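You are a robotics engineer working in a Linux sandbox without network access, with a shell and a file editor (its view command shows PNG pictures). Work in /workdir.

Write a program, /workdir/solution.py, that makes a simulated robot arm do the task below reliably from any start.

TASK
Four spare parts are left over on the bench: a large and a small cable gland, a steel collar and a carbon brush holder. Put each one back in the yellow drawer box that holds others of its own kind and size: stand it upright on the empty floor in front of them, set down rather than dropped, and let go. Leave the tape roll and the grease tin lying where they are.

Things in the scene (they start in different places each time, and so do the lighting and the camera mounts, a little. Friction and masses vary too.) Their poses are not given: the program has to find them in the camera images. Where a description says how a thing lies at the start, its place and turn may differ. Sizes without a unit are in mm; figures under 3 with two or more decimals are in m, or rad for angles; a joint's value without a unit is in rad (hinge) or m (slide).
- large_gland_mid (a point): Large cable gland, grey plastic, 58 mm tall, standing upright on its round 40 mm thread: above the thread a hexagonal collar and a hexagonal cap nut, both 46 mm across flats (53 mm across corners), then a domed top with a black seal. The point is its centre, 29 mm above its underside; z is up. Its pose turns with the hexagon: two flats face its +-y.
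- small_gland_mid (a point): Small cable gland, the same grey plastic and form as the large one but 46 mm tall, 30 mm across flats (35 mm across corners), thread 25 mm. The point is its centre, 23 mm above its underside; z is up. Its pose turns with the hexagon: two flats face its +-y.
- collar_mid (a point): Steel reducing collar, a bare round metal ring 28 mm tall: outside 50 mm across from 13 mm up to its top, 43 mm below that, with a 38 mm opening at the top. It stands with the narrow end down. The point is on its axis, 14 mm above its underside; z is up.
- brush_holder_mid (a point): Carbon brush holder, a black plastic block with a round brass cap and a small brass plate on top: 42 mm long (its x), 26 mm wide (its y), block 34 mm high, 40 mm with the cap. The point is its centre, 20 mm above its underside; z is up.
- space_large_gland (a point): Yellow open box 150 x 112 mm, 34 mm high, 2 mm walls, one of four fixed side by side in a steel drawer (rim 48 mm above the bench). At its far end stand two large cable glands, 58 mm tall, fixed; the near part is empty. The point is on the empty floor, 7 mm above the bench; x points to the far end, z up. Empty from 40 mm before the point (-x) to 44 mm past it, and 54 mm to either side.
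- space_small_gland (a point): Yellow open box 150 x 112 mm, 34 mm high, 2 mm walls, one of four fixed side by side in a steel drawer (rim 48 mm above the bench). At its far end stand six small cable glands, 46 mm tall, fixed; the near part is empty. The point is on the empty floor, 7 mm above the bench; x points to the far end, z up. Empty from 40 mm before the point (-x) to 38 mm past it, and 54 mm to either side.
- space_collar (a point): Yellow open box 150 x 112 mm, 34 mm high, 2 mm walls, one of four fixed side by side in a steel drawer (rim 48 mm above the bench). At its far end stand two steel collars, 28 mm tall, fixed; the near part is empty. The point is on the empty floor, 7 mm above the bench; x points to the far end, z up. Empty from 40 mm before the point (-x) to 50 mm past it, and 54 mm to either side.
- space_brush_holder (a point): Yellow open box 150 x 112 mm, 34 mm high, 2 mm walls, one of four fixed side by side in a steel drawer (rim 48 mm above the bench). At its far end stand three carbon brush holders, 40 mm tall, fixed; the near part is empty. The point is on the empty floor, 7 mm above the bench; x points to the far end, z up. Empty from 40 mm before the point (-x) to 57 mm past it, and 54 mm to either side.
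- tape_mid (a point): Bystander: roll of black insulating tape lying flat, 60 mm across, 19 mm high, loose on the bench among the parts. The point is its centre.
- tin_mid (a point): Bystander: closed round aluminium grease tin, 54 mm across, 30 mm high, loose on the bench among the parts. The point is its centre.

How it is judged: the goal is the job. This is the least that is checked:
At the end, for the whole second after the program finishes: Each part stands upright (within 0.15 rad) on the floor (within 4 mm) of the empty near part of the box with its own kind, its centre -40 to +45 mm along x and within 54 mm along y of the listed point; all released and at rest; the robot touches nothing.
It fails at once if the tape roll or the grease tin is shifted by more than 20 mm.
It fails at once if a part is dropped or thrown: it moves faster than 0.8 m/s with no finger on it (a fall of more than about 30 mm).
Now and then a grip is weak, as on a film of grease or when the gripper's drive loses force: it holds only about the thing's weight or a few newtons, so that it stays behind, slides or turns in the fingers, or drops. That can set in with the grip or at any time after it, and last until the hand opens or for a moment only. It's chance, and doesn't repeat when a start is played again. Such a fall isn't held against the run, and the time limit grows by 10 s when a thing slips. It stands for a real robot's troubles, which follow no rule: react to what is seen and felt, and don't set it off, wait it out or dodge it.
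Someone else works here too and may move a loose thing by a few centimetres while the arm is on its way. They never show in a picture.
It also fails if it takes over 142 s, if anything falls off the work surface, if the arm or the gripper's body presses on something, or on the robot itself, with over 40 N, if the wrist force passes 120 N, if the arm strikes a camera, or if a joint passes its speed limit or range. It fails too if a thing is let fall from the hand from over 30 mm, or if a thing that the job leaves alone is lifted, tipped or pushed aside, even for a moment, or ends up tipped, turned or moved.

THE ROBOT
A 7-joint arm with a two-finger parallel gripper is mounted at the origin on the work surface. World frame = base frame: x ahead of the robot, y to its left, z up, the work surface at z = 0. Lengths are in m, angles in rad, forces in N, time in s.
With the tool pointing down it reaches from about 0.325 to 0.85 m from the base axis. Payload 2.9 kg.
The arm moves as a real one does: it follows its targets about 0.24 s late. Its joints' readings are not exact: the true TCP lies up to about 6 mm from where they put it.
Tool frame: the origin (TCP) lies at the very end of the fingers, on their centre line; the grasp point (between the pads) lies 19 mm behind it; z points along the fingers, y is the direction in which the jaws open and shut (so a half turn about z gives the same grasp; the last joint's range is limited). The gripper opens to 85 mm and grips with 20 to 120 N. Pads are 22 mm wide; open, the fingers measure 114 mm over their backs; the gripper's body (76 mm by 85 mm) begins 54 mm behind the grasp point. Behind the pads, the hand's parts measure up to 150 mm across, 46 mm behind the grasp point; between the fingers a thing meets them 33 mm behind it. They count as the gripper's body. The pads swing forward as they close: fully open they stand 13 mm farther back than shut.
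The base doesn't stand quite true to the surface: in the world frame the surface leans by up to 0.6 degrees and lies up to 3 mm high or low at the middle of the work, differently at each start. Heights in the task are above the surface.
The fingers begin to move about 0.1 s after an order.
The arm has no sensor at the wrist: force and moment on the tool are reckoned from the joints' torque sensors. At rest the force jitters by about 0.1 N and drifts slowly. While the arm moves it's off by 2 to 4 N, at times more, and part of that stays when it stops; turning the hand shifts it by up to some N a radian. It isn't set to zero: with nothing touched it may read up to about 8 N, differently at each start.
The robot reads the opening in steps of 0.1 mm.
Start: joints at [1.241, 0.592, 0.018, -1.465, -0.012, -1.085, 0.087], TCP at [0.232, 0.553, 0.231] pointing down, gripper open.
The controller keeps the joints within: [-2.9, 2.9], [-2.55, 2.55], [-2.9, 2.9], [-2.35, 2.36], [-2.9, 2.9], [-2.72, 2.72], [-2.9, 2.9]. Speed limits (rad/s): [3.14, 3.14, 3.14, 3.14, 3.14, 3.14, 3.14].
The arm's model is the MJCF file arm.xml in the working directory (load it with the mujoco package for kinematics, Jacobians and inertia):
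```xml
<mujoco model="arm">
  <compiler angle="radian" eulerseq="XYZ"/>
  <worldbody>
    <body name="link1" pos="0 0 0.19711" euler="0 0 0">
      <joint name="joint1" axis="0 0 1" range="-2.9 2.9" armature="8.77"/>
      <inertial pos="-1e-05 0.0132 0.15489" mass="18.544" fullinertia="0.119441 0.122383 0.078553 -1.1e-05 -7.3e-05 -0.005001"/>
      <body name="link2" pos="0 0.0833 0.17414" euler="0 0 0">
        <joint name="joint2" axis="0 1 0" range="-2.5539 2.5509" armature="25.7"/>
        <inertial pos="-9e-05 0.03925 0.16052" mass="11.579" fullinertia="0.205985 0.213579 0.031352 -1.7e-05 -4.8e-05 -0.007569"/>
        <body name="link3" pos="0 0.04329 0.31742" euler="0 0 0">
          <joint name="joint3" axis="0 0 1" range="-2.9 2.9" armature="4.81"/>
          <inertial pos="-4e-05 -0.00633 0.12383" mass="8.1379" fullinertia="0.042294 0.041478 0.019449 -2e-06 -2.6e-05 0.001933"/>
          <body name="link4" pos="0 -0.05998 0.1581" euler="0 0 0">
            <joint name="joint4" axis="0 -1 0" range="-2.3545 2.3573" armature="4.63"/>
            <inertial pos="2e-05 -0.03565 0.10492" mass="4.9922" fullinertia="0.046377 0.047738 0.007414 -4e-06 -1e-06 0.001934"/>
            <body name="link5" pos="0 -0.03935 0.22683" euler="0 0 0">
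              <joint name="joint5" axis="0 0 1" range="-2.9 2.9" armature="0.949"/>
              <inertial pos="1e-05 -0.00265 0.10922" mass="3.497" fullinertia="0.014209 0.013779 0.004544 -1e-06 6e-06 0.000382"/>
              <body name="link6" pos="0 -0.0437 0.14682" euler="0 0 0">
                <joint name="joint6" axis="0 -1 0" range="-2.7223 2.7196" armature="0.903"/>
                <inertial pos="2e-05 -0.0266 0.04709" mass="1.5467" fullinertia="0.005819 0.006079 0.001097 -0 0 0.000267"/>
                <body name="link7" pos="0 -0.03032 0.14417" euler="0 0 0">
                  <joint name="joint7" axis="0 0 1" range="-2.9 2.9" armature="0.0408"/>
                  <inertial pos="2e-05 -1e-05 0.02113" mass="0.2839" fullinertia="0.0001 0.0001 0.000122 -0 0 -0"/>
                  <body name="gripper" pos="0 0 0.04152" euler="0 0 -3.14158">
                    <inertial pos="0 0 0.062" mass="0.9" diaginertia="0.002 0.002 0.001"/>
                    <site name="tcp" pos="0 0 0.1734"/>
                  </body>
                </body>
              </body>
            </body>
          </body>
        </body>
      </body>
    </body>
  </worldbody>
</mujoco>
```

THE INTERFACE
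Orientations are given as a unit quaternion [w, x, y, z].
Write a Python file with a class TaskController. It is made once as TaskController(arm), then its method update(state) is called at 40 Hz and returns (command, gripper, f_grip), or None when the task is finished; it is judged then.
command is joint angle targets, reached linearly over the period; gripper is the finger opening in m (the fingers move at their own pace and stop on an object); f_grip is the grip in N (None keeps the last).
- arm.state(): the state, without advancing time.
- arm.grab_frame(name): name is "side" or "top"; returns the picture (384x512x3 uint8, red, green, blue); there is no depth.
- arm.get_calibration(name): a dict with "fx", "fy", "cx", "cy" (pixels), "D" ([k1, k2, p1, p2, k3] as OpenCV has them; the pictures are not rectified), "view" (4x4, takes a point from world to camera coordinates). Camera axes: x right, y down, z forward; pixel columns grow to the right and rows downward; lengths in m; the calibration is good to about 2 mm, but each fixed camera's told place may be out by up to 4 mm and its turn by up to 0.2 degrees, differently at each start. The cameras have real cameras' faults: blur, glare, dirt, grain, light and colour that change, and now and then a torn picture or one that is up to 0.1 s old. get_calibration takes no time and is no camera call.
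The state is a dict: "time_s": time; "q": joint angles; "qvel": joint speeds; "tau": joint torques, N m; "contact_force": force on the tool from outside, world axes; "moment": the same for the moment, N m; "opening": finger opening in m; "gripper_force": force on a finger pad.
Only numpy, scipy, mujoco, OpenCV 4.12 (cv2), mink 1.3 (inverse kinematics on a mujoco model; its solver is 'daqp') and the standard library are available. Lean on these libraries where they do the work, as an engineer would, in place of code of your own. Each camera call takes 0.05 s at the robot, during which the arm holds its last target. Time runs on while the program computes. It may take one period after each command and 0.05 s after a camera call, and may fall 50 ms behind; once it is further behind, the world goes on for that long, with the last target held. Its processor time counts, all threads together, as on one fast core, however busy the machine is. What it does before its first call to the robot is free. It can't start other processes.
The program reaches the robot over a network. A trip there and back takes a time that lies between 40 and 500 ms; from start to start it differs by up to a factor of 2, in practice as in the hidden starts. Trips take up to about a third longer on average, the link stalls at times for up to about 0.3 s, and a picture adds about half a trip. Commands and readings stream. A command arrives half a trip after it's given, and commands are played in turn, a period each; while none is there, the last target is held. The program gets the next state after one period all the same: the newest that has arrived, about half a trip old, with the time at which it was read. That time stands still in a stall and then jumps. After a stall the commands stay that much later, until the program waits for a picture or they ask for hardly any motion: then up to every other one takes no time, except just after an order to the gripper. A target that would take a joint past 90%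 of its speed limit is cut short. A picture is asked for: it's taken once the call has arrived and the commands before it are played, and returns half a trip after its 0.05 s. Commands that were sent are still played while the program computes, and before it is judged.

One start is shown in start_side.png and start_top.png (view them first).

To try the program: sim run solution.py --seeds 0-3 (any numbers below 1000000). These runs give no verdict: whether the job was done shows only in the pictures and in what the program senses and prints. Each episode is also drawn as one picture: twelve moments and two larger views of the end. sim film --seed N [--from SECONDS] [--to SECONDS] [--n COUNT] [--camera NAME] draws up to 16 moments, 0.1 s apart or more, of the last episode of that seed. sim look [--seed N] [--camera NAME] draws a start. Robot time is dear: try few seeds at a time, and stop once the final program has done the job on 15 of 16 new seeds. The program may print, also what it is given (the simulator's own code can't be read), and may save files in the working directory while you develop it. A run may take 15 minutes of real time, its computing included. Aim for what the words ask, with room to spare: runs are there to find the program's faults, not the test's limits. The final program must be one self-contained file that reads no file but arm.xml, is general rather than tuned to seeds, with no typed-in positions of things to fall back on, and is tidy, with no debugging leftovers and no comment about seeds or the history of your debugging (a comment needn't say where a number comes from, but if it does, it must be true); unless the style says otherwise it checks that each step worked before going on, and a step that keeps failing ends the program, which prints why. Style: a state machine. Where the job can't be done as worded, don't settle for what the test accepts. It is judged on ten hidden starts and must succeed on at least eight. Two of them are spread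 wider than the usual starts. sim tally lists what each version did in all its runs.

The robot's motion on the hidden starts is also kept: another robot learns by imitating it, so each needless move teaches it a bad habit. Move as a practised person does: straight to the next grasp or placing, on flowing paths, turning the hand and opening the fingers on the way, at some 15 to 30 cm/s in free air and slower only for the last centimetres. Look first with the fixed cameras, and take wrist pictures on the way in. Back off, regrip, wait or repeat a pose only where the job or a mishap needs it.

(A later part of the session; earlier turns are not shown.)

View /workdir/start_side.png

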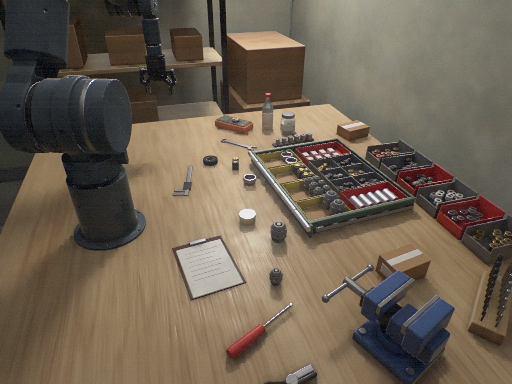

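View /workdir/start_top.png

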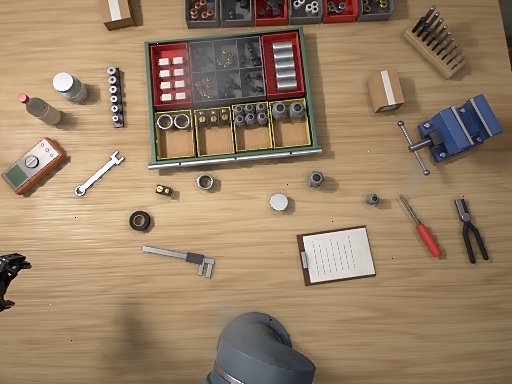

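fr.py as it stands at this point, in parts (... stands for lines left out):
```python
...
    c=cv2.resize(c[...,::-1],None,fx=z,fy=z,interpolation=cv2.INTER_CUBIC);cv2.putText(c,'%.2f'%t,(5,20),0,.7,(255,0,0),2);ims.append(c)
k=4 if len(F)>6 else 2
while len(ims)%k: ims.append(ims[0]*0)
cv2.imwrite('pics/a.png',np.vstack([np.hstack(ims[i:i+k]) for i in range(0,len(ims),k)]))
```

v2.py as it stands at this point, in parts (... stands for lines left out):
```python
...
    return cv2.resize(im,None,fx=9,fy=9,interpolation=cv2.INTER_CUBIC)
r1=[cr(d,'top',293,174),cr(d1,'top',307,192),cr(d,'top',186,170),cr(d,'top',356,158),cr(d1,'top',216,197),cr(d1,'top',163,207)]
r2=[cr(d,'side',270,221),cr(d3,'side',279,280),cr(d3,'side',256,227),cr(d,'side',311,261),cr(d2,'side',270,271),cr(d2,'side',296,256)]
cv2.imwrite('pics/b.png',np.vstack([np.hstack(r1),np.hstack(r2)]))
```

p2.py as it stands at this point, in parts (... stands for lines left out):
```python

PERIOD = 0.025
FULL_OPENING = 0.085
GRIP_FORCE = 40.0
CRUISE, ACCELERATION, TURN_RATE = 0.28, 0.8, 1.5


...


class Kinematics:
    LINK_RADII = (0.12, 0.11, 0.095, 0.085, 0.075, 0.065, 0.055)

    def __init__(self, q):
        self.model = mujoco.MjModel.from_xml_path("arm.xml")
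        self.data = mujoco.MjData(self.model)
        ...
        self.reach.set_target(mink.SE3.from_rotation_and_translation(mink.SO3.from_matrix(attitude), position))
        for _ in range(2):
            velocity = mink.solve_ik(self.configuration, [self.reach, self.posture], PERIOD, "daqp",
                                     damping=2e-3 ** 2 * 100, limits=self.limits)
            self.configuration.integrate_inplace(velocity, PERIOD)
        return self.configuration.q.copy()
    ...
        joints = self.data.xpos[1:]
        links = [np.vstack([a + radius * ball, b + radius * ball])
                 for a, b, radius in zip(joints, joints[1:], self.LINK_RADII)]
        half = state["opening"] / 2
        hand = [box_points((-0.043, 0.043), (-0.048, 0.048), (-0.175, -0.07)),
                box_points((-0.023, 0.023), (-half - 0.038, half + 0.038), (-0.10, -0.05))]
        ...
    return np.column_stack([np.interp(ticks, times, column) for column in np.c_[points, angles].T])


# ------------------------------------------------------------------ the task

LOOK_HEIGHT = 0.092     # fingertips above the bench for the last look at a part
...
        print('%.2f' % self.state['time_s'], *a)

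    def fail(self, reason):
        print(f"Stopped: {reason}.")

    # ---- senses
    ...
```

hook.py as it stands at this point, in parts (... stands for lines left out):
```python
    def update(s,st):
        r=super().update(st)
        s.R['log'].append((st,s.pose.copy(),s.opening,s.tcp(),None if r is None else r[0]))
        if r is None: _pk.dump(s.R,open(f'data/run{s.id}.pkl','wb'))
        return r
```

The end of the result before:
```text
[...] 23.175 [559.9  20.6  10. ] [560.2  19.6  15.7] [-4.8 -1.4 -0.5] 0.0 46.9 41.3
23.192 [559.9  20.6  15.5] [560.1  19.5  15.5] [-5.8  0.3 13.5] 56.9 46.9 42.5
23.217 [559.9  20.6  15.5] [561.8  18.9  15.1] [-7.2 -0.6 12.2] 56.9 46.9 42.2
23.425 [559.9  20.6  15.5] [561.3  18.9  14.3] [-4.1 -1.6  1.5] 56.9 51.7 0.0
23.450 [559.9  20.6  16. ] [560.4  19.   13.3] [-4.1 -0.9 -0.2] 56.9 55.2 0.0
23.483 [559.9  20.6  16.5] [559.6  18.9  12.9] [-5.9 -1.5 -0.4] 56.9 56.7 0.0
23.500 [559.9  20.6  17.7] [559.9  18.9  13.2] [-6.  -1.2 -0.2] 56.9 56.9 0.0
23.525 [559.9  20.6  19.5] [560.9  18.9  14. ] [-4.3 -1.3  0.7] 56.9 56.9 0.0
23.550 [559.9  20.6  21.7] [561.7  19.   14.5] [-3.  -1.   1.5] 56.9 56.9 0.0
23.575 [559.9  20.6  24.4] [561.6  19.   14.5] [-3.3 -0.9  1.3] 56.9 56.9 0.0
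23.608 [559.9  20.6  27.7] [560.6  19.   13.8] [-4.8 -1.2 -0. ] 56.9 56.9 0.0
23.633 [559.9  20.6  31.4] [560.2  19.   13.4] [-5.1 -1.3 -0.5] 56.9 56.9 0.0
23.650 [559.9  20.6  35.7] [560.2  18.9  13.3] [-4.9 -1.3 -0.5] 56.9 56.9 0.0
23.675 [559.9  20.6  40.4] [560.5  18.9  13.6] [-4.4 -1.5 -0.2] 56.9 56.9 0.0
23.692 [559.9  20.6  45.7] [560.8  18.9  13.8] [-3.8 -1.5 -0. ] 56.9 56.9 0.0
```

```bash
cd /workdir; python3 - <<'E'
import pickle,cv2,numpy as np
R=pickle.load(open('data/run1.1274.pkl','rb'));F=R['frames']
a=cv2.resize(F[13][2][130:190,135:255,::-1],None,fx=8,fy=8,interpolation=cv2.INTER_CUBIC)
b=cv2.resize(F[14][2][150:210,235:335,::-1],None,fx=8,fy=8,interpolation=cv2.INTER_CUBIC)
cv2.imwrite('pics/a.png',np.hstack([a,b]))
from p1 import *
exec(open('p2.py').read())
K=Kinematics(F[0][3]['q']);ims=[]
for i in (0,3,6,7,8,9):
    t,n,f,s0,s1=F[i];cam=Camera(R['cal'][n]);im=f[...,::-1].copy()
    for b in K.bodies(s1):
        l=(b-cam.position)@cam.rotation.T;p=l[:,:2]/l[:,2:];r=np.minimum((p**2).sum(1,keepdims=True),.7);p=p*(1+cam.distortion[0]*r+cam.distortion[1]*r*r)*cam.matrix[0,0]+cam.matrix[:2,2]
        cv2.polylines(im,[cv2.convexHull(p.astype(np.int32))],True,(0,255,0))
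    ims.append(im)
cv2.imwrite('pics/b.png',np.vstack([np.hstack(ims[:3]),np.hstack(ims[3:])]))
E
```

View /workdir/pics/a.png

View /workdir/pics/b.png

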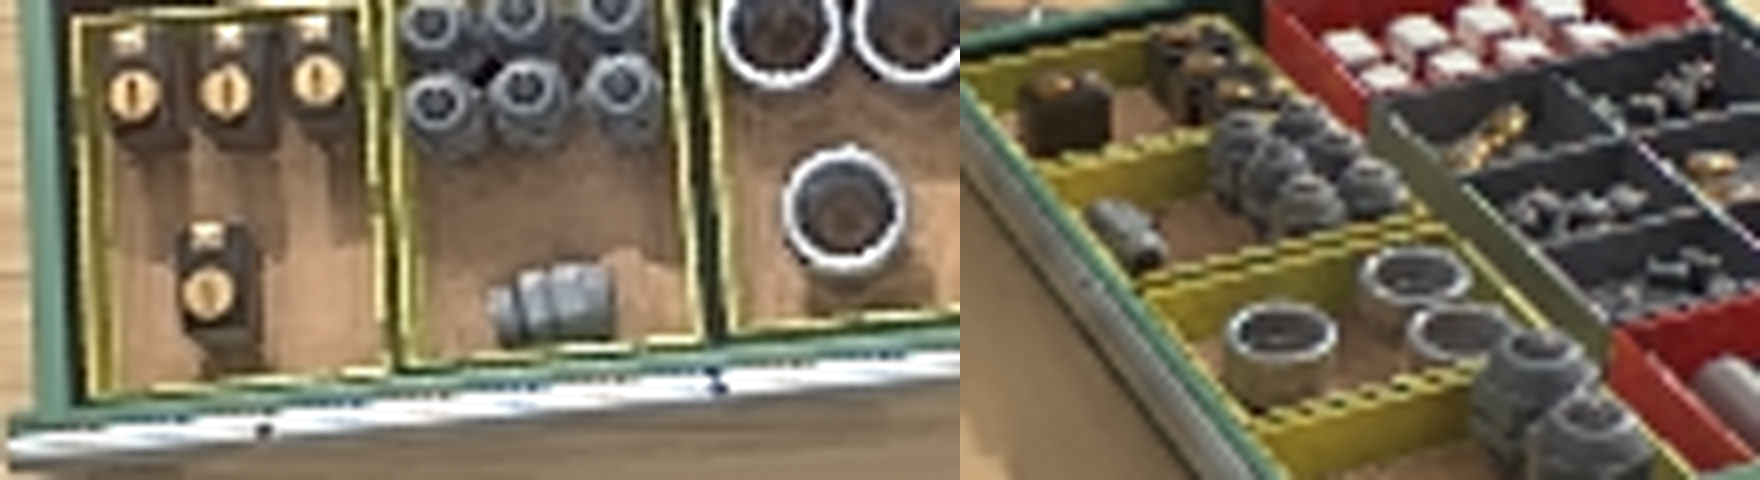

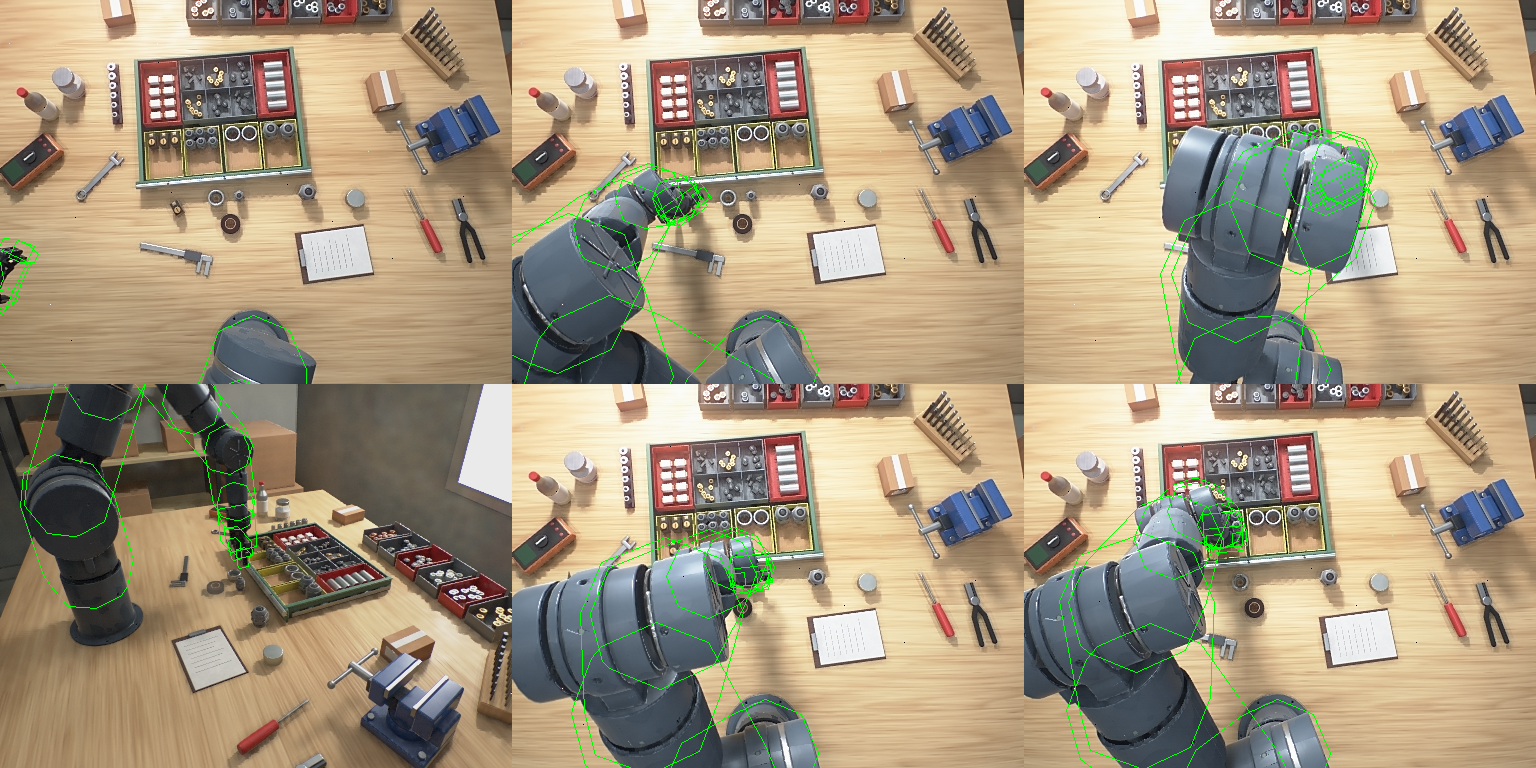

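```bash
cd /workdir; python3 - <<'E'
s=open('p1.py').read()
def rep(a,b):
    global s
    assert a in s,a
    s=s.replace(a,b)
rep('''    return [(ring(thread / 2, 0), ring(thread / 2, 0.48 * height), THREAD, THREAD),
            (ring(corner, 0.30 * height, 6), ring(corner, 0.42 * height, 6), GREY_SIDE, GREY),
            (ring(corner, 0.46 * height, 6), ring(corner, 0.73 * height, 6), GREY_SIDE, GREY),
            (ring(0.46 * flats, 0.73 * height), ring(0.36 * flats, height), DOME, DOME_TOP),''','''    return [(ring(0.95 * thread / 2, 0), ring(0.95 * thread / 2, 0.26 * height), THREAD, GREY),
            (ring(corner, 0.26 * height, 6), ring(corner, 0.40 * height, 6), GREY_SIDE, GREY),
            (ring(0.45 * flats, 0.40 * height), ring(0.45 * flats, 0.47 * height), GREY_SIDE, GREY_SIDE),
            (ring(corner, 0.47 * height, 6), ring(corner, 0.76 * height, 6), GREY_SIDE, GREY),
            (ring(0.48 * flats, 0.76 * height), ring(0.36 * flats, height), DOME, DOME_TOP),''')
rep('''    width: float        # across the faces that are gripped
    radius: float       # of the footprint
''','')
rep('''    tip_height: float = 0.0     # of the fingertips above its underside when it is gripped
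    stock: tuple = ()           # where''','''    stock: tuple = ()   # where''')
rep('0.040, 0.026, 0.025, 2 *','0.040, 2 *');rep('0.046, 0.030, 0.018, np','0.046, np');rep('0.058, 0.046, 0.027, np','0.058, np')
rep('0.028, 0.050, 0.025, 0, 0.45, [','0.028, 0, 0.45, [\n    (ring(0.017, 0), ring(0.017, 0), BORE, BORE),');rep('0.019, 0.060, 0.030, 0,','0.019, 0,');rep('0.030, 0.054, 0.027, 0,','0.030, 0,')
rep('    0.011, ((','    ((');rep('0.011, tuple','tuple');rep('0.017, ((0.045','((0.045');rep('    0.008, ((','    ((')
rep('''def standing(kind''','''    def resting_on(self, floor):
        return replace(self, centre=self.centre + [0, 0, floor - self.hull()[:, 2].min()])


def standing(kind''')
rep('''for outline in solid[:2]]))


    def''','''for outline in solid[:2]]))

    def''')
rep('''def best_of(''','''def fallen(kind):
    """The attitudes in which a part can rest other than upright; lying, its top points along x."""
    rolls = {HOLDER: (0, 1, 2, 3), COLLAR: (0,)}.get(kind, (1,))
    return [turn_y(np.pi / 2) @ turn_z(roll * np.pi / 2) for roll in rolls] + [turn_y(np.pi)]


def best_of(''')
rep('''        pixels = cv2.projectPoints(local, np.zeros(3), np.zeros(3), self.matrix, self.distortion)[0]
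        return pixels''','''        # The lens model folds back far outside the picture, so such points are projected at its limit.
        beyond = np.maximum(np.hypot(local[:, 0], local[:, 1]) / local[:, 2] / 0.9, 1)[:, None]
        local[:, :2] /= beyond
        pixels = cv2.projectPoints(local, np.zeros(3), np.zeros(3), self.matrix, self.distortion)[0][:, 0]
        pixels = self.matrix[:2, 2] + (pixels - self.matrix[:2, 2]) * beyond
        return pixels''')
rep('''            faces.append((thing.place(np.vstack([lower, upper])), side, top if from_above else None))''','''            points = thing.place(np.vstack([lower, upper] if from_above else [upper, lower]))
            # The sides of a lying thing face the light.
            faces.append((points, side if abs(thing.attitude[2, 2]) > 0.5 else top, top))''')
rep('''        if top:
            fill_hull(canvas, outline[len''','''        fill_hull(canvas, outline[len''')
rep('''    def __init__(self, calibration):
        c = calibration
''','''    def __init__(self, calibration):
        c = calibration
''')
rep("PAD = 120","PAD = 160")
rep("SPOT_X = -0.028","BOX_INSIDE = (0.073, 0.054)     # half length and half width\nSPOT_X = -0.029")
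rep('''    def spot(self, kind):''','''    def box_at(self, point):
        """The y of the yellow box that a point is in, or None."""
        x, y, _ = self.local(point)
        box_y = min(BOX_YS, key=lambda middle: abs(y - middle))
        return box_y if abs(x) < BOX_INSIDE[0] and abs(y - box_y) < BOX_INSIDE[1] else None

    def floor_at(self, point):
        return BOX_FLOOR if self.distance(point) < 0 else 0.0

    def clearance(self, points, box_y):
        """Distance of points from the drawer's walls: from within the given box, or from outside."""
        x, y, z = self.local(points).T
        if box_y is None:
            return np.maximum(self.distance(points), z - DRAWER_RIM)
        box = np.minimum(BOX_INSIDE[0] - np.abs(x), BOX_INSIDE[1] - np.abs(y - box_y))
        frame = np.minimum(0.080 + x, 0.243 - np.abs(y))
        return np.minimum(np.maximum(box, z - BOX_RIM), np.maximum(frame, z - DRAWER_RIM))

    def is_home(self, thing):
        """Whether a part stands upright on the empty floor of its own box."""
        return (thing.lean is None and self.box_at(thing.centre) == self.box_y[thing.kind]
                and abs(self.local(thing.centre)[0] - SPOT_X) < 0.036)

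    def spot(self, kind):''')
s+='''
def find_strayed(top, side, before, drawer, kind, near, reach):
    """A part in any resting attitude, within reach pixels of a point.

    What already looked like it in the picture taken before anything was moved counts less.
    """
    reach, options = np.array([reach, reach]), []
    for lean in [None] + fallen(kind):
        probe = Thing(kind, np.array(near, float), lean=lean).resting_on(drawer.floor_at(near))
        peaks = []
        for yaw in probe.turns():
            template = render(top.camera, [replace(probe, yaw=yaw)])
            old = np.maximum(cv2.dilate(before.scores(template, reach), np.ones((3, 3))), 0)
            score, place = peak(top.scores(template, reach) - 0.7 * old)
            centre = top.camera.on_level(top.camera.project(probe.centre) + place - reach, probe.centre[2])
            peaks.append(replace(probe, centre=centre, yaw=yaw, score=score))
        rough = best_of(peaks)
        if rough.score > 0.25 and within_reach(rough.centre):
            rough = rough.resting_on(drawer.floor_at(rough.centre))
            options += [top.polish(replace(rough, yaw=yaw)) for yaw in rough.turns(2)]
            options.append(top.polish(top.search(rough, 2)))
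    return max(options, key=lambda t: t.score + 0.7 * side.slide(t, 2).score, default=None)

'''
rep('''            options += [top.polish(replace(rough, yaw=yaw)) for yaw in rough.turns(2)]
            options.append(top.polish(top.search(rough, 2)))
''','''            found = top.polish(top.search(rough, 3))
            options += [found, top.polish(replace(found, yaw=found.yaw + np.pi))]
''')
rep('''        period = thing.kind.period if thing.lean is None else 2 * np.pi
        count = 14 if period > np.pi else 3 if period else 1
        return best_of(self.slide(replace(thing, yaw=thing.yaw + period * i / count), reach) for i in range(count))
''','''        return best_of(self.slide(replace(thing, yaw=yaw), reach) for yaw in thing.turns())
''')
rep("if thing.kind.period or thing.lean is not None:","if len(thing.turns()) > 1:")
rep('''    def resting_on(''','''    def turns(self):
        """Yaws that sample its different looks."""
        period = 2 * np.pi if self.lying else self.kind.period
        count = 14 if period > np.pi else 3 if period else 1
        return self.yaw + period * np.arange(count) / count

    def resting_on(''')
rep('''    def place(self, points):
        return (points -''','''    @property
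    def lying(self):
        return self.lean is not None and abs(self.lean[2, 2]) < 0.5

    def place(self, points):
        return (points -''')
rep("side if abs(thing.attitude[2, 2]) > 0.5 else top","top if thing.lying else side")
open('p1.py','w').write(s)

s=open('p2.py').read()
s=s[:s.index('# ------------------------------------------------------------------ the task')]
rep('''        half = state["opening"] / 2''','''        for link, radius, ends in self.HOUSINGS:
            frame = self.data.xmat[link].reshape(3, 3)
            drum = np.vstack([ring(radius, end, 8) for end in ends])[:, [0, 2, 1]]
            links.append(drum @ frame.T + self.data.xpos[link])
        half = state["opening"] / 2''')
rep('''0.065, 0.055)
''','''0.065, 0.055)
    HOUSINGS = ((4, 0.09, (-0.09, 0.15)), (6, 0.065, (-0.07, 0.11)))    # link, radius, ends on its axis
''')
rep("damping=2e-3 ** 2 * 100","damping=4e-4")
rep("GRIP_FORCE = 40.0","GRIP_FORCE = 35.0");rep("0.28, 0.8, 1.5","0.28, 0.6, 1.4")
open('p2.py','w').write(s)
E
cat > p3.py <<'E'
# ------------------------------------------------------------------ planning

ROOMY = 0.019       # clearance of the fingers beyond which more is no better
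LEAN = np.pi / 4    # of the hand before and after it turns a fallen part


@dataclass
class Move:
    """One grasp and one placing; poses are (x, y, z, yaw, tilt) as the cameras see them."""
    pick: np.ndarray
    width: float
    opening: float
    room: float
    value: float
    put: np.ndarray = None
    result: Thing = None


def hand_points(pose, opening):
    """Points on the outside of the fingers and of the hand."""
    half = opening / 2
    fingers = [box_points((-0.011, 0, 0.011), np.outer((-1, 1), (half, half + back)).ravel(), (-z,))
               for z, back in ((0.0, 0.014), (0.02, 0.016), (0.038, 0.022), (0.052, 0.032))]
    body = box_points((-0.038, 0.038), (-0.043, 0, 0.043), (-0.073, -0.12))
    return np.vstack(fingers + [body]) @ tool_attitude(*pose[3:]).T + pose[:3]


class Scene:
    """What is known of the bench, and the moves that are possible in it."""

    def __init__(self, drawer, things, top):
        self.drawer, self.camera = drawer, top.camera
        self.things = {thing.kind: thing for thing in things}
        self.fixed = [thing for kind, y in drawer.box_y.items() for thing in drawer.stock(kind, y)]
        grey = top.channels[1][top.PAD:-top.PAD, top.PAD:-top.PAD]
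        levels = np.clip(grey * 50 + 160, 0, 255).astype(np.uint8)
        tools = (cv2.absdiff(levels, cv2.medianBlur(levels, 61)) > 18).astype(np.float32)
        fill_hull(tools, self.camera.project(drawer.hull()), 0)
        for thing in things:
            outline = self.camera.project(thing.hull())
            fill_hull(tools, outline.mean(0) + 1.3 * (outline - outline.mean(0)), 0)
        self.tools = cv2.dilate(tools, np.ones((5, 5)))

    def others(self, kind):
        return [thing for thing in self.things.values() if thing.kind is not kind]

    def obstacles(self, kind):
        """Rows of (x, y, radius, top) for all things but one part."""
        rows = []
        for thing in self.others(kind) + self.fixed:
            hull = thing.hull()
            rows.append([*thing.centre[:2], gap(hull.T, thing.centre).max(), hull[:, 2].max()])
        return np.array(rows)

    def clearance(self, points, obstacles, box_y):
        level = gap(points.T[:, :, None], obstacles.T) - obstacles[:, 2]
        return min(np.maximum(level, points[:, 2:] - obstacles[:, 3]).min(),
                   self.drawer.clearance(points, box_y).min())

    def litter(self, points):
        """The share of the low points that lie over tools and other unmodelled things."""
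        u, v = np.rint(self.camera.project(points[points[:, 2] < 0.06])).astype(int).T
        return self.tools[np.clip(v, 0, len(self.tools) - 1), np.clip(u, 0, self.tools.shape[1] - 1)].mean()

    def best_grasp(self, thing, poses):
        """Of the (pose, penalty) pairs, the one and the opening that leave the fingers most room."""
        hull, obstacles, box_y = thing.hull(), self.obstacles(thing.kind), self.drawer.box_at(thing.centre)
        moves = []
        for pose, penalty in poses:
            width = np.ptp(hull @ tool_attitude(*pose[3:])[:, 1])
            for spare in (0.048, 0.036, 0.028, 0.020, 0.012):
                opening = min(width + spare, FULL_OPENING)
                points = hand_points(pose, opening)
                around = self.clearance(points, obstacles, box_y)
                room = min((opening - width) / 2, around)
                value = min(room, ROOMY) - penalty - 0.03 * self.litter(points)
                moves.append(Move(pose, width, opening, room, value))
                if around > spare / 2 and value > room - penalty - 0.001:
                    break
        return max(moves, key=lambda move: move.value)

    def from_above(self, thing):
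        if thing.lying or thing.kind is HOLDER:
            turns = [(thing.yaw, 0.0), (thing.yaw + np.pi / 2, 0.007)]
        elif thing.kind.period:
            turns = [(thing.yaw + i * np.pi / 6, 0.008 * (i % 2)) for i in range(6)]
        else:
            turns = [(self.drawer.yaw + i * np.pi / 12, 0.0) for i in range(12)]
        z = max(self.drawer.floor_at(thing.centre) + 0.009, thing.hull()[:, 2].max() - 0.040)
        poses = []
        for yaw, penalty in turns:
            turn = wrap(yaw - self.drawer.yaw, np.pi)
            poses.append((np.r_[thing.centre[:2], z, self.drawer.yaw + turn, 0], penalty + 0.002 * abs(turn)))
        return self.best_grasp(thing, poses)

    def aslant(self, thing):
        """A grasp from which a quarter turn about the jaws stands a lying part up, or lays an inverted one down."""
        heading = thing.yaw
        if not thing.lying:
            sideways = np.arctan2(thing.centre[1], thing.centre[0]) + np.pi / 2
            step = np.pi / 12 if not thing.kind.period else min(thing.kind.period, np.pi)
            heading += step * round((sideways - heading) / step)
        yaw = wrap(heading, np.pi)
        tilt = LEAN if np.cos(yaw - heading) > 0 else -LEAN
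        along = tool_attitude(yaw, tilt)[:, 2]
        depth = min((min(thing.centre[2], thing.kind.height / 2) - 0.015) / np.cos(LEAN), 0.010)
        move = self.best_grasp(thing, [(np.r_[thing.centre + depth * along, yaw, tilt], 0.0)])
        wrist = thing.centre - 0.36 * along
        return move if 0.40 < np.hypot(*wrist[:2]) < 0.76 and wrist[0] < 0.66 and abs(wrist[1]) < 0.55 else None

    @staticmethod
    def ending(move, thing, spot, yaw, tilt):
        """The move completed so that it leaves the thing at spot, with the hand at yaw and tilt."""
        turn = tool_attitude(yaw, tilt) @ tool_attitude(*move.pick[3:]).T
        attitude = turn @ thing.attitude
        axis = attitude[:, 2] if abs(attitude[2, 2]) < 0.5 else attitude[:, 0]
        heading = np.arctan2(axis[1], axis[0])
        lean = None if attitude[2, 2] > 0.5 else turn_z(-heading) @ attitude
        result = Thing(thing.kind, np.array(spot), heading, lean).resting_on(spot[2])
        put = np.r_[result.centre + turn @ (move.pick[:3] - thing.centre), yaw, tilt]
        return replace(move, put=put, result=result)

    def onto_bench(self, move, thing, tilt):
        """The move completed at a near, free place on the bench, the part's axis across the arm."""
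        obstacles, options = self.obstacles(thing.kind), []
        axis = thing.yaw - move.pick[3]
        for x, y in itertools.product(np.arange(0.37, 0.53, 0.03), np.arange(-0.27, 0.28, 0.03)):
            across = np.arctan2(y, x) + np.pi / 2 - (0 if tilt else axis)
            yaw = min((a for a in across + np.pi * np.arange(-3, 4) if abs(a) < 2.0),
                      key=lambda a: abs(a - move.pick[3]))
            option = self.ending(move, thing, (x, y, 0.0), yaw, tilt)
            points = np.vstack([hand_points(option.put, FULL_OPENING), ring(0.04, 0.005, 8) + [x, y, 0]])
            room = self.clearance(points, obstacles, None)
            value = min(room, 0.035) - 0.1 * self.litter(points) - 0.03 * gap((x, y), thing.centre)
            if room > 0.008:
                options.append((value, option))
        return max(options, key=lambda option: option[0], default=(0, None))[1]

    def plan(self, kind):
        """The next move for a part: into its box if it stands, else toward standing it up."""
        thing = self.things[kind]
        if thing.lean is None:
            return self.ending(self.from_above(thing), thing, self.drawer.spot(kind), self.drawer.yaw, 0.0)
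        move = self.aslant(thing) if self.drawer.distance(thing.centre) > 0 else None
        if move and move.value > 0.008:
            return self.onto_bench(move, thing, -move.pick[4])
        return self.onto_bench(self.from_above(thing), thing, 0.0)

    def highest_between(self, kind, start, goal):
        obstacles = self.obstacles(kind)
        line = np.linspace(start[:2], goal[:2], 25)
        passed = gap(line.T[:, :, None], obstacles.T).min(0) < obstacles[:, 2] + 0.035
        return obstacles[passed, 3].max(initial=DRAWER_RIM)

    def in_front_of(self, thing, camera):
        """The known bodies that may hide some of a thing from a camera."""
        distance = np.linalg.norm(thing.centre - camera.position)
        bodies = [other.hull() for other in self.others(thing.kind)
                  if np.linalg.norm(other.centre - camera.position) < distance]
        foot = np.r_[thing.centre[:2], 0]
        sight = foot + np.outer((0.3, 0.6, 1.0), camera.position - foot) * DRAWER_RIM / camera.position[2]
        box_y = self.drawer.box_at(foot)
        if box_y is not None:
            wall = box_points((-0.075, 0.075), (box_y - BOX_INSIDE[1],), (BOX_FLOOR, BOX_RIM))
            bodies.append(self.drawer.place(wall))
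        elif self.drawer.distance(sight).min() < 0:
            bodies.append(self.drawer.hull())
        return bodies


class HandEye:
    """Kalman estimate of the level offset between where the cameras see a point and where the arm has it."""

    def __init__(self):
        self.offset, self.spread = np.zeros(2), np.eye(2) * 0.004 ** 2

    def for_arm(self, pose):
        return pose - np.r_[self.offset, 0, 0, 0]

    def learn(self, picked, grasp, seen, release):
        """From a part seen at picked, gripped at pose grasp, let go at pose release and then seen again.

        The jaws centre a part, but along the pads it keeps the error with which it was gripped.
        """
        kept = np.outer(turn_z(release[3])[:2, 0], turn_z(grasp[3])[:2, 0])
        effect = np.eye(2) - kept
        surprise = seen[:2] - release[:2] - kept @ (picked[:2] - grasp[:2]) - effect @ self.offset
        if np.linalg.norm(surprise) < 0.018:
            gain = self.spread @ effect.T @ np.linalg.inv(effect @ self.spread @ effect.T + np.eye(2) * 0.002 ** 2)
            self.offset = self.offset + gain @ surprise
            self.spread = self.spread - gain @ effect @ self.spread + np.eye(2) * 0.001 ** 2


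# ------------------------------------------------------------------ the task

LOOK_HEIGHT = 0.092     # of the fingertips, for the last look at a part
TRAVEL_HEIGHT = 0.120   # of the fingertips of the empty hand
CARRY_CLEARANCE = 0.024
SEEN = 0.45             # agreement with a picture from which a thing counts as seen
TOUCH, BUMP = 5.0, 15.0     # rise of the upward force on the tool
MAX_GRASPS, MAX_LOOKS = 7, 4


class TaskController:
    """A state machine. Each state is a generator that yields once per period and returns the next state.

    survey -> approach -> confirm -> descend -> grip -> carry -> set_down -> release -> approach or verify,
    with recover and search for a part that was missed, lost or is not where it should be.
    """

    def __init__(self, arm):
        self.arm = arm
        self.cameras = {name: Camera(arm.get_calibration(name)) for name in ("top", "side")}
        self.kinematics = Kinematics(arm.state()["q"])
        self.bench, self.hand_eye = np.eye(4), HandEye()
        self.state = self.pose = self.scene = self.first_picture = None
        self.opening = FULL_OPENING
        self.lift_forces = deque(maxlen=12)
        self.usual = {}             # (camera, kind): agreement at the start
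        self.waiting = list(PARTS)
        self.unchecked = {}         # placed part: what its hand-eye measurement needs, if it gives one
        self.grasps = dict.fromkeys(PARTS, 0)
        self.kind = self.move = self.gripped_at = self.held = self.lost_near = None
        self.slipped = self.just_searched = False
        self.machine = self.run()

    def update(self, state):
        self.state = state
        self.lift_forces.append(state["contact_force"][2])
        if self.pose is None:
            position, attitude = self.kinematics.forward(state["q"])
            self.pose = np.r_[position, np.arctan2(attitude[1, 0], attitude[0, 0]), 0.0]
        if next(self.machine, True):
            return None
        position = (self.bench @ np.r_[self.pose[:3], 1])[:3]
        return self.kinematics.solve(position, tool_attitude(*self.pose[3:])), self.opening, GRIP_FORCE

    def run(self):
        state = self.survey
        while state:
            state = yield from state()

    @staticmethod
    def fail(reason):
        print(f"Stopped: {reason}.")

    # ---- senses

    def on_bench(self, position):
        return (position - self.bench[:3, 3]) @ self.bench[:3, :3]

    def tcp(self):
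        return self.on_bench(self.kinematics.forward(self.state["q"])[0])

    def arrived(self, within=0.003):
        return np.linalg.norm(self.tcp() - self.pose[:3]) < within

    def pressing(self, force):
        return self.lift_forces[-1] - np.median(self.lift_forces) > force

    def emptied(self):
        """Whether the held part is gone; notes on the way if the grip gives."""
        opening = self.state["opening"]
        self.slipped |= abs(opening - self.held) > 0.002 or self.state["gripper_force"] < GRIP_FORCE / 3
        return opening < 0.6 * self.held

    def look(self, name):
        frame = self.arm.grab_frame(name)
        hidden = self.kinematics.bodies(self.state)
        self.state = self.arm.state()
        return Picture(self.cameras[name], frame, hidden + self.kinematics.bodies(self.state))

    def track(self, picture, kind):
        """Look for a loose thing at its place and, if it was moved, near it; False if it is not seen."""
        thing, scene = self.scene.things[kind], self.scene
        picture.hide(scene.in_front_of(thing, picture.camera))
        enough = np.clip(0.8 * self.usual[picture.camera, kind], SEEN - 0.1, 0.6)
        here = picture.slide(thing, 2)
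        if here.score > enough and gap(here.centre, thing.centre) < 0.007:
            return True
        if picture.shows(thing) < 0.5 or thing.lean is not None or scene.drawer.distance(thing.centre) < 0:
            return False
        picture.hide([other.hull() for other in scene.others(kind)] + [scene.drawer.hull()])
        moved = picture.polish(picture.search(thing, 24))
        if gap(moved.centre, thing.centre) < 0.007:
            return moved.score > SEEN - 0.1
        if moved.score < max(enough, SEEN + 0.05, here.score) or gap(moved.centre, thing.centre) > 0.09:
            return False
        scene.things[kind] = moved
        return True

    def check_placed(self, picture):
        """Tick off the placed parts that a picture shows upright in their boxes."""
        for kind, handling in list(self.unchecked.items()):
            thing = self.scene.things[kind]
            picture.hide(self.scene.in_front_of(thing, picture.camera))
            if picture.shows(thing) < 0.7:
                continue
            seen = picture.slide(thing, 5)
            toppled = replace(thing, lean=fallen(kind)[0]).resting_on(BOX_FLOOR)
            if seen.score > max(SEEN, picture.search(toppled, 6).score) and self.scene.drawer.is_home(seen):
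                self.scene.things[kind] = seen
                del self.unchecked[kind]
                if handling:
                    self.hand_eye.learn(handling[0], handling[1], seen.centre, handling[2])

    # ---- motion

    def follow(self, poses, stop=lambda: False):
        """Returns True if stop cut the motion short."""
        for self.pose in poses:
            yield
            if stop():
                return True
        return False

    def wait(self, done, seconds):
        for _ in range(round(seconds / PERIOD)):
            if done():
                break
            yield
        return done()

    def travel(self, goal, opening, last=0.0):
        """Take the empty hand up, across and down to goal, setting its opening once it is clear."""
        start = self.pose
        across = gap(start, goal) > 0.03
        height = max(TRAVEL_HEIGHT, goal[2], start[2]) if across else goal[2]
        vias = [np.r_[start[:2], height]] if start[2] < LOOK_HEIGHT - 0.01 else []
        if across and (vias or gap(start, goal) > 0.12):
            vias.append(np.r_[goal[:2], min(height, max(TRAVEL_HEIGHT + 0.02, goal[2]))])
        for self.pose in trajectory(start, vias, goal, last=last):
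            if min(self.tcp()[2] + 0.02, self.pose[2]) > BOX_RIM + 0.03:
                self.opening = opening
            yield

    def above_pick(self):
        pose = self.hand_eye.for_arm(self.move.pick)
        return np.r_[pose[:2], LOOK_HEIGHT, pose[3:]]

    # ---- states

    def survey(self):
        for _ in range(MAX_LOOKS):
            top, side = self.look("top"), self.look("side")
            drawer = Drawer(top)
            lead = drawer.read_contents(top)
            things = find_things(top, side, drawer)
            if drawer.score > 0.5 and lead > 0.12 and things and min(t.score for t in things) > SEEN - 0.05:
                break
            yield
        else:
            return self.fail("the drawer and the six loose things were not recognised")
        pairs = [(thing, side.slide(thing, 5)) for thing in things]
        self.bench = reconcile(top.camera, side.camera, [pair for pair in pairs if pair[1].score > 0.55])
        self.pose[:3] = self.on_bench(self.pose[:3])
        drawer.align(top, 0.002, 0.012, np.arange(-0.02, 0.021, 0.01))
        things = [top.slide(thing, 4) for thing in things]
        self.scene = Scene(drawer, things, top)
        for picture, thing in itertools.product((top, side), things):
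            picture.hide(self.scene.in_front_of(thing, picture.camera))
            self.usual[picture.camera, thing.kind] = picture.slide(thing, 2).score
        top.hide([thing.hull() for thing in things])
        self.first_picture = top
        return self.approach

    def approach(self):
        """Go to the first waiting part that has enough room around it, or else the one with most."""
        enough = 0.005 + 3 * np.sqrt(self.hand_eye.spread[1, 1])
        moves = {}
        for kind in self.waiting:
            move = self.scene.plan(kind)
            if move:
                moves[kind] = move
                if move.room >= enough:
                    break
        self.kind = max(moves, key=lambda kind: moves[kind].room, default=self.waiting[0])
        self.move = moves.get(self.kind)
        if not self.move or self.move.room < 0.002:
            return self.fail(f"there is no room to grip the {self.kind.name}")
        self.grasps[self.kind] += 1
        if self.grasps[self.kind] > MAX_GRASPS:
            return self.fail(f"the {self.kind.name} is not in its box after {MAX_GRASPS} tries")
        yield from self.travel(self.above_pick(), self.move.opening, last=0.08)
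        return self.confirm

    def confirm(self):
        """A last look from above the part, since it or its neighbours may have been moved."""
        known, part = dict(self.scene.things), self.scene.things[self.kind]
        side = self.look("side")
        self.check_placed(side)
        seen = self.track(side, self.kind) or self.just_searched or self.track(self.look("top"), self.kind)
        self.just_searched = False
        if not seen:
            self.lost_near = part.centre
            return self.search
        near = [kind for kind, thing in known.items()
                if gap(thing.centre, part.centre) < 0.16 and self.scene.drawer.distance(thing.centre) > 0]
        for kind in near:
            if kind is not self.kind:
                self.track(side, kind)
        if any(self.scene.things[kind] is not known[kind] for kind in near):
            self.move = self.scene.plan(self.kind)
            if not self.move or self.move.room < 0.006:
                return self.approach
            self.opening = self.move.opening
            if gap(self.pose, self.above_pick()) > 0.012 or abs(self.pose[3] - self.move.pick[3]) > 0.1:
                yield from self.travel(self.above_pick(), self.move.opening)
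        return self.descend

    def descend(self):
        goal = self.hand_eye.for_arm(self.move.pick)
        slow = (0.015, 0.06) if self.move.room > 0.007 else (0.05, 0.025)
        via = np.r_[goal[:2], self.pose[2] - 0.012]
        path = trajectory(self.pose, [via], np.r_[goal[:3], self.pose[3:]], 0.16, 0.012, first=0.05, slow=slow)
        path[:, 3:] += np.outer(np.minimum(np.arange(1, len(path) + 1) / 8, 1), goal[3:] - self.pose[3:])
        bumped = yield from self.follow(path, lambda: self.pressing(BUMP))
        if not bumped:
            yield from self.wait(lambda: self.arrived(0.012) or self.pressing(BUMP), 1.5)
        if self.pressing(BUMP):
            self.lost_near = self.move.pick[:3]
            return self.recover
        return self.grip

    def grip(self):
        self.opening = 0.0
        width, openings = self.move.width, deque(maxlen=8)

        def shut():
            openings.append((self.state["time_s"], self.state["opening"]))
            (then, before), (now, opening) = openings[0], openings[-1]
            stalled = now - then > 0.12 and before - opening < 0.0005 and opening < self.move.opening - 0.003
            return stalled or self.state["gripper_force"] > 0.8 * GRIP_FORCE

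        yield from self.wait(shut, 2.0)
        self.held, self.gripped_at, self.slipped = self.state["opening"], self.pose, False
        if not width - 0.009 < self.held < width + 0.009:
            self.opening = self.move.opening
            yield from self.wait(lambda: self.state["opening"] > self.opening - 0.003, 1.5)
            self.lost_near = self.move.pick[:3]
            return self.recover
        return self.carry

    def carry(self):
        start, put = self.pose, self.hand_eye.for_arm(self.move.put)
        in_hand = max(start[2] - self.scene.drawer.floor_at(start[:3]), 0.035 * abs(start[4]) / LEAN)
        height = in_hand + self.scene.highest_between(self.kind, start, put) + CARRY_CLEARANCE
        path = trajectory(start, [np.r_[start[:2], height], np.r_[put[:2], height]], put + [0, 0, 0.006, 0, 0],
                          radius=0.035, last=0.03, slow=(0.035, 0.08))
        yield from self.follow(path, lambda: self.emptied() or (self.slipped and gap(self.pose, put) < 0.001))
        return self.dropped if self.emptied() else self.set_down

    def set_down(self):
        """Lower the part until it is felt to stand; it may hang lower if it has slipped."""
        def stop():
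            return self.pressing(TOUCH) or self.emptied()

        put = self.hand_eye.for_arm(self.move.put)
        stopped = ((yield from self.follow(trajectory(self.pose, [], put - [0, 0, 0.002, 0, 0], 0.03, first=0.03), stop))
                   or (yield from self.wait(lambda: stop() or self.arrived(0.002), 1.0)) and stop()
                   or (yield from self.follow(trajectory(self.pose, [], put - [0, 0, 0.012, 0, 0], 0.008), stop)))
        if self.emptied():
            return self.dropped
        if not stopped and not self.slipped:
            return self.fail(f"no floor was felt under the {self.kind.name}")
        self.pose = np.r_[self.pose[:2], max(self.pose[2], self.tcp()[2] - 0.001), self.pose[3:]]
        return self.release

    def release(self):
        kind, held, picked = self.kind, self.state["opening"], self.scene.things[self.kind].centre
        self.scene.things[kind] = self.move.result
        home = self.scene.drawer.is_home(self.move.result)
        self.opening = min(held + (0.010 if home and held > 0.04 else 0.016), FULL_OPENING)
        yield
        if home:
            self.waiting.remove(kind)
            self.unchecked[kind] = None if self.slipped else (picked, self.gripped_at, self.pose)
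            if self.waiting:
                top = self.look("top")
                for other in self.waiting + [TAPE, TIN]:
                    self.track(top, other)
        if not (yield from self.wait(lambda: self.state["opening"] > held + 0.004, 2.0)):
            return self.fail("the fingers did not open")
        if not home:
            self.lost_near = self.move.result.centre
            return self.search
        return self.approach if self.waiting else self.verify

    def dropped(self):
        """The part has left the fingers: one that never got far is looked for where it stood."""
        here, part = self.tcp(), self.scene.things[self.kind]
        self.lost_near = np.r_[here[:2] + self.hand_eye.offset, 0]
        if gap(self.lost_near, part.centre) < 0.015 and here[2] < 0.085:
            return self.approach
        return self.recover
        yield

    def recover(self):
        """Get clear at once of whatever is under the fingers."""
        self.pose = np.r_[self.pose[:2], max(self.pose[2], self.tcp()[2]), self.pose[3:]]
        yield
        return self.search

    def search(self):
        """Swing the arm out of the top camera's way and find the part again, however it lies."""
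        kind, scene = self.kind, self.scene
        bearing = np.arctan2(self.lost_near[1], self.lost_near[0])
        for attempt in range(MAX_LOOKS):
            aside = min(bearing + 0.5, 1.15) if attempt == 0 else max(1.0, min(bearing + 0.5, 1.15))
            yaw = np.clip(self.pose[3], aside - 1.5, aside + 1.5)
            yield from self.travel(np.array([0.46 * np.cos(aside), 0.46 * np.sin(aside), 0.14, yaw, 0]), 0.06)
            yield from self.wait(lambda: self.arrived(0.02), 1.5)
            top, side = self.look("top"), self.look("side")
            for other in scene.others(kind):
                if scene.drawer.distance(other.centre) > 0:
                    self.track(top, other.kind)
            for picture in (top, side):
                picture.hide([other.hull() for other in scene.others(kind)])
            found = find_strayed(top, side, self.first_picture, scene.drawer, kind, self.lost_near,
                                 45 if attempt == 0 else 110)
            if found and found.score > SEEN + (0.1 if attempt == 0 else 0):
                break
        else:
            return self.fail(f"the {kind.name} was not found again")
        scene.things[kind] = found
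        self.unchecked.pop(kind, None)
        self.waiting = [other for other in self.waiting if other is not kind]
        if not scene.drawer.is_home(found):
            self.waiting.insert(0, kind)
            self.just_searched = True
        self.check_placed(top)
        return self.approach if self.waiting else self.verify

    def verify(self):
        """Rise clear of the drawer and see that every part stands in its box."""
        if self.pose[2] < TRAVEL_HEIGHT:
            yield from self.travel(np.r_[self.pose[:2], TRAVEL_HEIGHT + 0.01, self.pose[3:]], self.opening)
            yield from self.wait(lambda: self.arrived(0.02), 1.5)
        for name in ("side", "top"):
            if self.unchecked:
                self.check_placed(self.look(name))
        if self.unchecked:
            self.kind = next(iter(self.unchecked))
            self.lost_near = self.scene.things[self.kind].centre
            return self.search
        print("Done: all four parts stand in their boxes.")
        return None
E
sed -i 's/^import itertools$/import itertools\nfrom collections import deque/; /scipy.spatial.transform/d' p1.py
cat > hook.py <<'E'

import pickle as _pk, os as _os, time as _tm
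_T=TaskController
np.set_printoptions(suppress=True,linewidth=200,legacy='1.25')
class _Arm:
    def __init__(s,a,o): s.a=a;s.o=o
    def state(s): return s.a.state()
    def get_calibration(s,n): return s.a.get_calibration(n)
    def grab_frame(s,n):
        f=s.a.grab_frame(n);s.o.R['frames'].append((s.o.state['time_s'],n,f,s.o.state,s.a.state()));return f
def _d(t): return '%s %s yaw %.2f %s sc %.2f'%(t.kind.name,(t.centre*1000).round(),t.yaw,'up' if t.lean is None else 'LYING' if t.lying else 'INV',t.score)
class TaskController(_T):
    def __init__(s,arm):
        s.R={'frames':[],'log':[],'cal':{c:arm.get_calibration(c) for c in('top','side')}}
        super().__init__(_Arm(arm,s));s.R['ev']=[];s.line=''
        s.id='%.4f%02d'%(s.R['cal']['top']['view'][2,3],int(abs(s.R['cal']['top']['view'][0,3])*1e5)%100);print('id',s.id)
    def log(s,*a): print('%.2f'%s.state['time_s'],*a)
    def run(s):
        st=s.survey
        while st:
            n=st.__name__;s.R['ev'].append((s.state['time_s'],len(s.R['log']),n));z=s.tcp()
            st=yield from st()
            if n=='survey' and st: s.log('scores',[round(float(t.score),2) for t in s.scene.things.values()],[round(float(v),2) for k,v in list(s.usual.items())[6:]])
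            if n=='grip': s.log(s.kind.name,'held %.1f/%.1f room %.0f open %.0f'%(s.held*1e3,s.move.width*1e3,s.move.room*1e3,s.move.opening*1e3),s.move.pick.round(2))
            if n=='set_down': s.log('   down %.1f'%((s.tcp()[2]-s.move.put[2])*1e3),'SLIPPED' if s.slipped else '')
            if n in('dropped','recover'): s.log(n.upper(),(z*1000).round())
            if n=='search': s.log('SEARCH',_d(s.scene.things[s.kind]))
    def track(s,p,k):
        a=s.scene.things[k];r=super().track(p,k);b=s.scene.things[k];cam='top' if p.camera is s.cameras['top'] else 'side'
        if a is not b: s.log('MOVED',cam,_d(a),'->',_d(b))
        elif not r and (k is s.kind or cam=='side'): s.log('unseen',cam,k.name,'shows %.2f'%p.shows(a),'%.2f'%p.slide(a,2).score)
        return r
    def check_placed(s,p):
        a={k:s.scene.things[k] for k in s.unchecked};super().check_placed(p)
        for k,t in a.items():
            if k not in s.unchecked: s.log('   placed',k.name,'%.2f'%s.scene.things[k].score,((s.scene.things[k].centre-t.centre)[:2]*1e3).round(1),'off',(s.hand_eye.offset*1e3).round(1))
            else: p.hide(s.scene.in_front_of(t,p.camera));s.log('   unchecked',k.name,'shows %.2f sc %.2f'%(p.shows(t),p.slide(t,5).score))
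    def update(s,st):
        try: r=super().update(st)
        except Exception:
            _pk.dump(s.R,open(f'data/run{s.id}.pkl','wb'));raise
        s.R['log'].append((st,s.pose.copy(),s.opening,s.tcp(),None if r is None else r[0]))
        if r is None: _pk.dump(s.R,open(f'data/run{s.id}.pkl','wb'))
        return r
E
cat > mk.sh <<'E'
cat p1.py p2.py p3.py > solution.py; cat solution.py hook.py > dev.py
E
sh mk.sh; sim run dev.py --seeds 0-3
```

```text
seed 0: ran (33.46 s, 0.84 s of it while the program computed)
  peaks (forces smoothed over 0.04 s; joint_speed as a share of its limit): {'wrist_N': 27.81, 'joint_speed': 0.51}
  printed:
    id 1.105186
    0.27 scores [0.81, 0.8, 0.75, 0.67, 0.85, 0.87] [0.76, 0.84, 0.83, 0.78, 0.79, 0.86]
    6.53 brush holder held 25.5/26.0 room 18 open 74 [ 0.55 -0.33  0.01  0.72  0.  ]
    8.93    down 1.3 
    11.62    placed brush holder 0.78 [-1.2  6.2] off [1.5 4.1]
    13.10 small gland held 32.8/30.0 room 24 open 78 [0.51 0.18 0.01 0.12 0.  ]
    16.12    down -4.6 
    18.39    placed small gland 0.54 [ -8.8 -16.2] off [1.5 4.1]
    19.79 collar held 47.2/49.8 room 18 open 85 [ 0.41  0.23  0.01 -0.09  0.  ]
    22.99    down 0.7 
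    25.03    placed collar 0.57 [ 0.9 -0.4] off [1.5 4. ]
    27.83 large gland held 52.1/46.0 room 6 open 66 [ 0.5  -0.14  0.02 -0.06  0.  ]
    30.61    down 2.0 
    32.04    placed large gland 0.56 [-1.2 -2.3] off [1.1 3.1]
    Done: all four parts stand in their boxes.
seed 1: ran (32.26 s, 1.36 s of it while the program computed)
  peaks (forces smoothed over 0.04 s; joint_speed as a share of its limit): {'wrist_N': 26.92, 'joint_speed': 0.34}
  printed:
    id 1.127481
    0.30 scores [0.68, 0.69, 0.73, 0.75, 0.86, 0.83] [0.81, 0.67, 0.78, 0.79, 0.83, 0.9]
    4.58 brush holder held 25.5/26.0 room 19 open 74 [0.41 0.22 0.01 0.6  0.  ]
    6.97    down -0.2 
    9.86    unchecked brush holder shows 0.00 sc 0.00
    11.18 large gland held 52.0/46.0 room 20 open 85 [ 0.44 -0.17  0.02  0.44  0.  ]
    13.48    down 0.2 
    15.41    unchecked brush holder shows 0.00 sc -0.00
    15.41    placed large gland 0.54 [-5.  5.] off [-1.1  5. ]
    18.15 small gland held 32.8/30.0 room 6 open 42 [0.44 0.03 0.01 0.09 0.  ]
    20.52    down 0.4 
    22.27    unchecked brush holder shows 0.09 sc -0.00
    22.27    unchecked small gland shows 0.83 sc 0.32
    23.73 collar held 47.4/49.9 room 18 open 85 [0.43 0.1  0.01 0.07 0.  ]
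    26.02    down 0.6 
    27.58    unchecked brush holder shows 0.73 sc 0.68
    27.58    unchecked small gland shows 0.83 sc 0.36
    27.58    placed collar 0.60 [-0.1 -2.4] off [-1.1  3.8]
    27.88    unchecked brush holder shows 0.00 sc 0.00
    27.88    unchecked small gland shows 0.00 sc 0.00
    30.51    placed small gland 0.51 [-1.5  2.7] off [-1.1  5.5]
    30.51 SEARCH brush holder [536. 268.  27.] yaw 0.06 up sc 0.76
    Done: all four parts stand in their boxes.
seed 2: ran (38.51 s, 0.97 s of it while the program computed)
  peaks (forces smoothed over 0.04 s; joint_speed as a share of its limit): {'wrist_N': 37.11, 'joint_speed': 0.51}; upsets: ['large_gland was moved 19 mm at 18.9 s']
  printed:
    id 1.126161
    0.41 scores [0.69, 0.81, 0.75, 0.76, 0.83, 0.88] [0.79, 0.86, 0.86, 0.77, 0.9, 0.88]
    4.25 unseen side grease tin shows 0.42 0.51
    5.84 brush holder held 25.3/26.0 room 22 open 74 [ 0.43 -0.05  0.01  0.38  0.  ]
    8.55    down 0.6 
    10.70    placed brush holder 0.73 [-0.8  6.4] off [0.7 4.7]
    12.33 small gland held 32.7/30.0 room 19 open 78 [ 0.45 -0.16  0.01  0.73  0.  ]
    16.35    down -8.5 
    19.52    unchecked small gland shows 0.00 sc 0.00
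    19.52 MOVED side large gland [ 439. -386.   29.] yaw 0.46 up sc 0.75 -> large gland [ 456. -396.   29.] yaw 0.20 up sc 0.86
    21.64 large gland held 51.7/46.0 room 19 open 85 [ 0.46 -0.4   0.02  0.2   0.  ]
    24.55    down 3.1 
    27.55    placed small gland 0.55 [-4.5 -8.9] off [-5.   2.9]
    27.55    placed large gland 0.63 [-1.4 -1.3] off [-5.   2.9]
    29.21 collar held 47.4/49.9 room 18 open 85 [ 0.46  0.3   0.01 -0.07  0.  ]
    29.98 DROPPED [465. 291.  55.]
    32.79 collar held 46.7/49.9 room 18 open 85 [ 0.46  0.3   0.01 -0.07  0.  ]
    35.52    down 0.8 
    37.08    placed collar 0.56 [-1.3  4.9] off [-4.3  4.7]
    Done: all four parts stand in their boxes.
seed 3: ran (36.58 s, 1.27 s of it while the program computed)
  peaks (forces smoothed over 0.04 s; joint_speed as a share of its limit): {'wrist_N': 55.27, 'joint_speed': 0.37}; upsets: ['large_gland was moved 25 mm at 2.5 s']
  printed:
    id 1.133598
    0.38 scores [0.71, 0.84, 0.77, 0.71, 0.9, 0.88] [0.86, 0.83, 0.66, 0.86, 0.88, 0.89]
    6.60 brush holder held 25.3/26.0 room 24 open 74 [ 0.5  -0.29  0.01 -0.33  0.  ]
    9.53    down 2.2 
    11.72    unchecked brush holder shows 0.80 sc 0.73
    13.18 small gland held 32.7/30.0 room 18 open 66 [ 0.42  0.2   0.01 -0.26  0.  ]
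    16.17    down 0.8 
    18.49    unchecked brush holder shows 0.00 sc 0.00
    18.49    unchecked small gland shows 0.00 sc -0.00
    19.93 collar held 48.1/50.0 room 18 open 85 [ 0.41 -0.33  0.01  0.    0.  ]
    23.71    down 5.1 
    25.83    unchecked brush holder shows 0.80 sc 0.70
    25.83    unchecked small gland shows 0.91 sc 0.37
    25.83    unchecked collar shows 0.68 sc 0.41
    25.83 MOVED side large gland [504. 395.  29.] yaw 0.03 up sc 0.77 -> large gland [491. 412.  29.] yaw 0.27 up sc 0.69
    27.77 large gland held 51.8/46.0 room 19 open 85 [0.49 0.41 0.02 1.32 0.  ]
    30.75    down 0.3 
    32.26    unchecked brush holder shows 0.80 sc 0.73
    32.26    unchecked small gland shows 0.91 sc 0.39
    32.26    unchecked collar shows 0.65 sc 0.38
    32.26    unchecked large gland shows 0.81 sc 0.41
    32.58    placed brush holder 0.67 [-2.1  1.1] off [-0.1  0.6]
    32.58    placed small gland 0.71 [2.7 0.3] off [-0.1  0.6]
    32.58    unchecked collar shows 0.00 sc 0.00
    32.58    unchecked large gland shows 0.30 sc 0.19
    35.05    placed large gland 0.57 [4.8 0.8] off [4.6 0.1]
    35.05 SEARCH collar [535. 263.  21.] yaw 0.00 up sc 0.67
    Done: all four parts stand in their boxes.
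seed 0 drawn, picture: /workdir/pics/film_12_0.png
seed 1 drawn, picture: /workdir/pics/film_12_1.png
seed 2 drawn, picture: /workdir/pics/film_12_2.png
seed 3 drawn, picture: /workdir/pics/film_12_3.png
4 run
```

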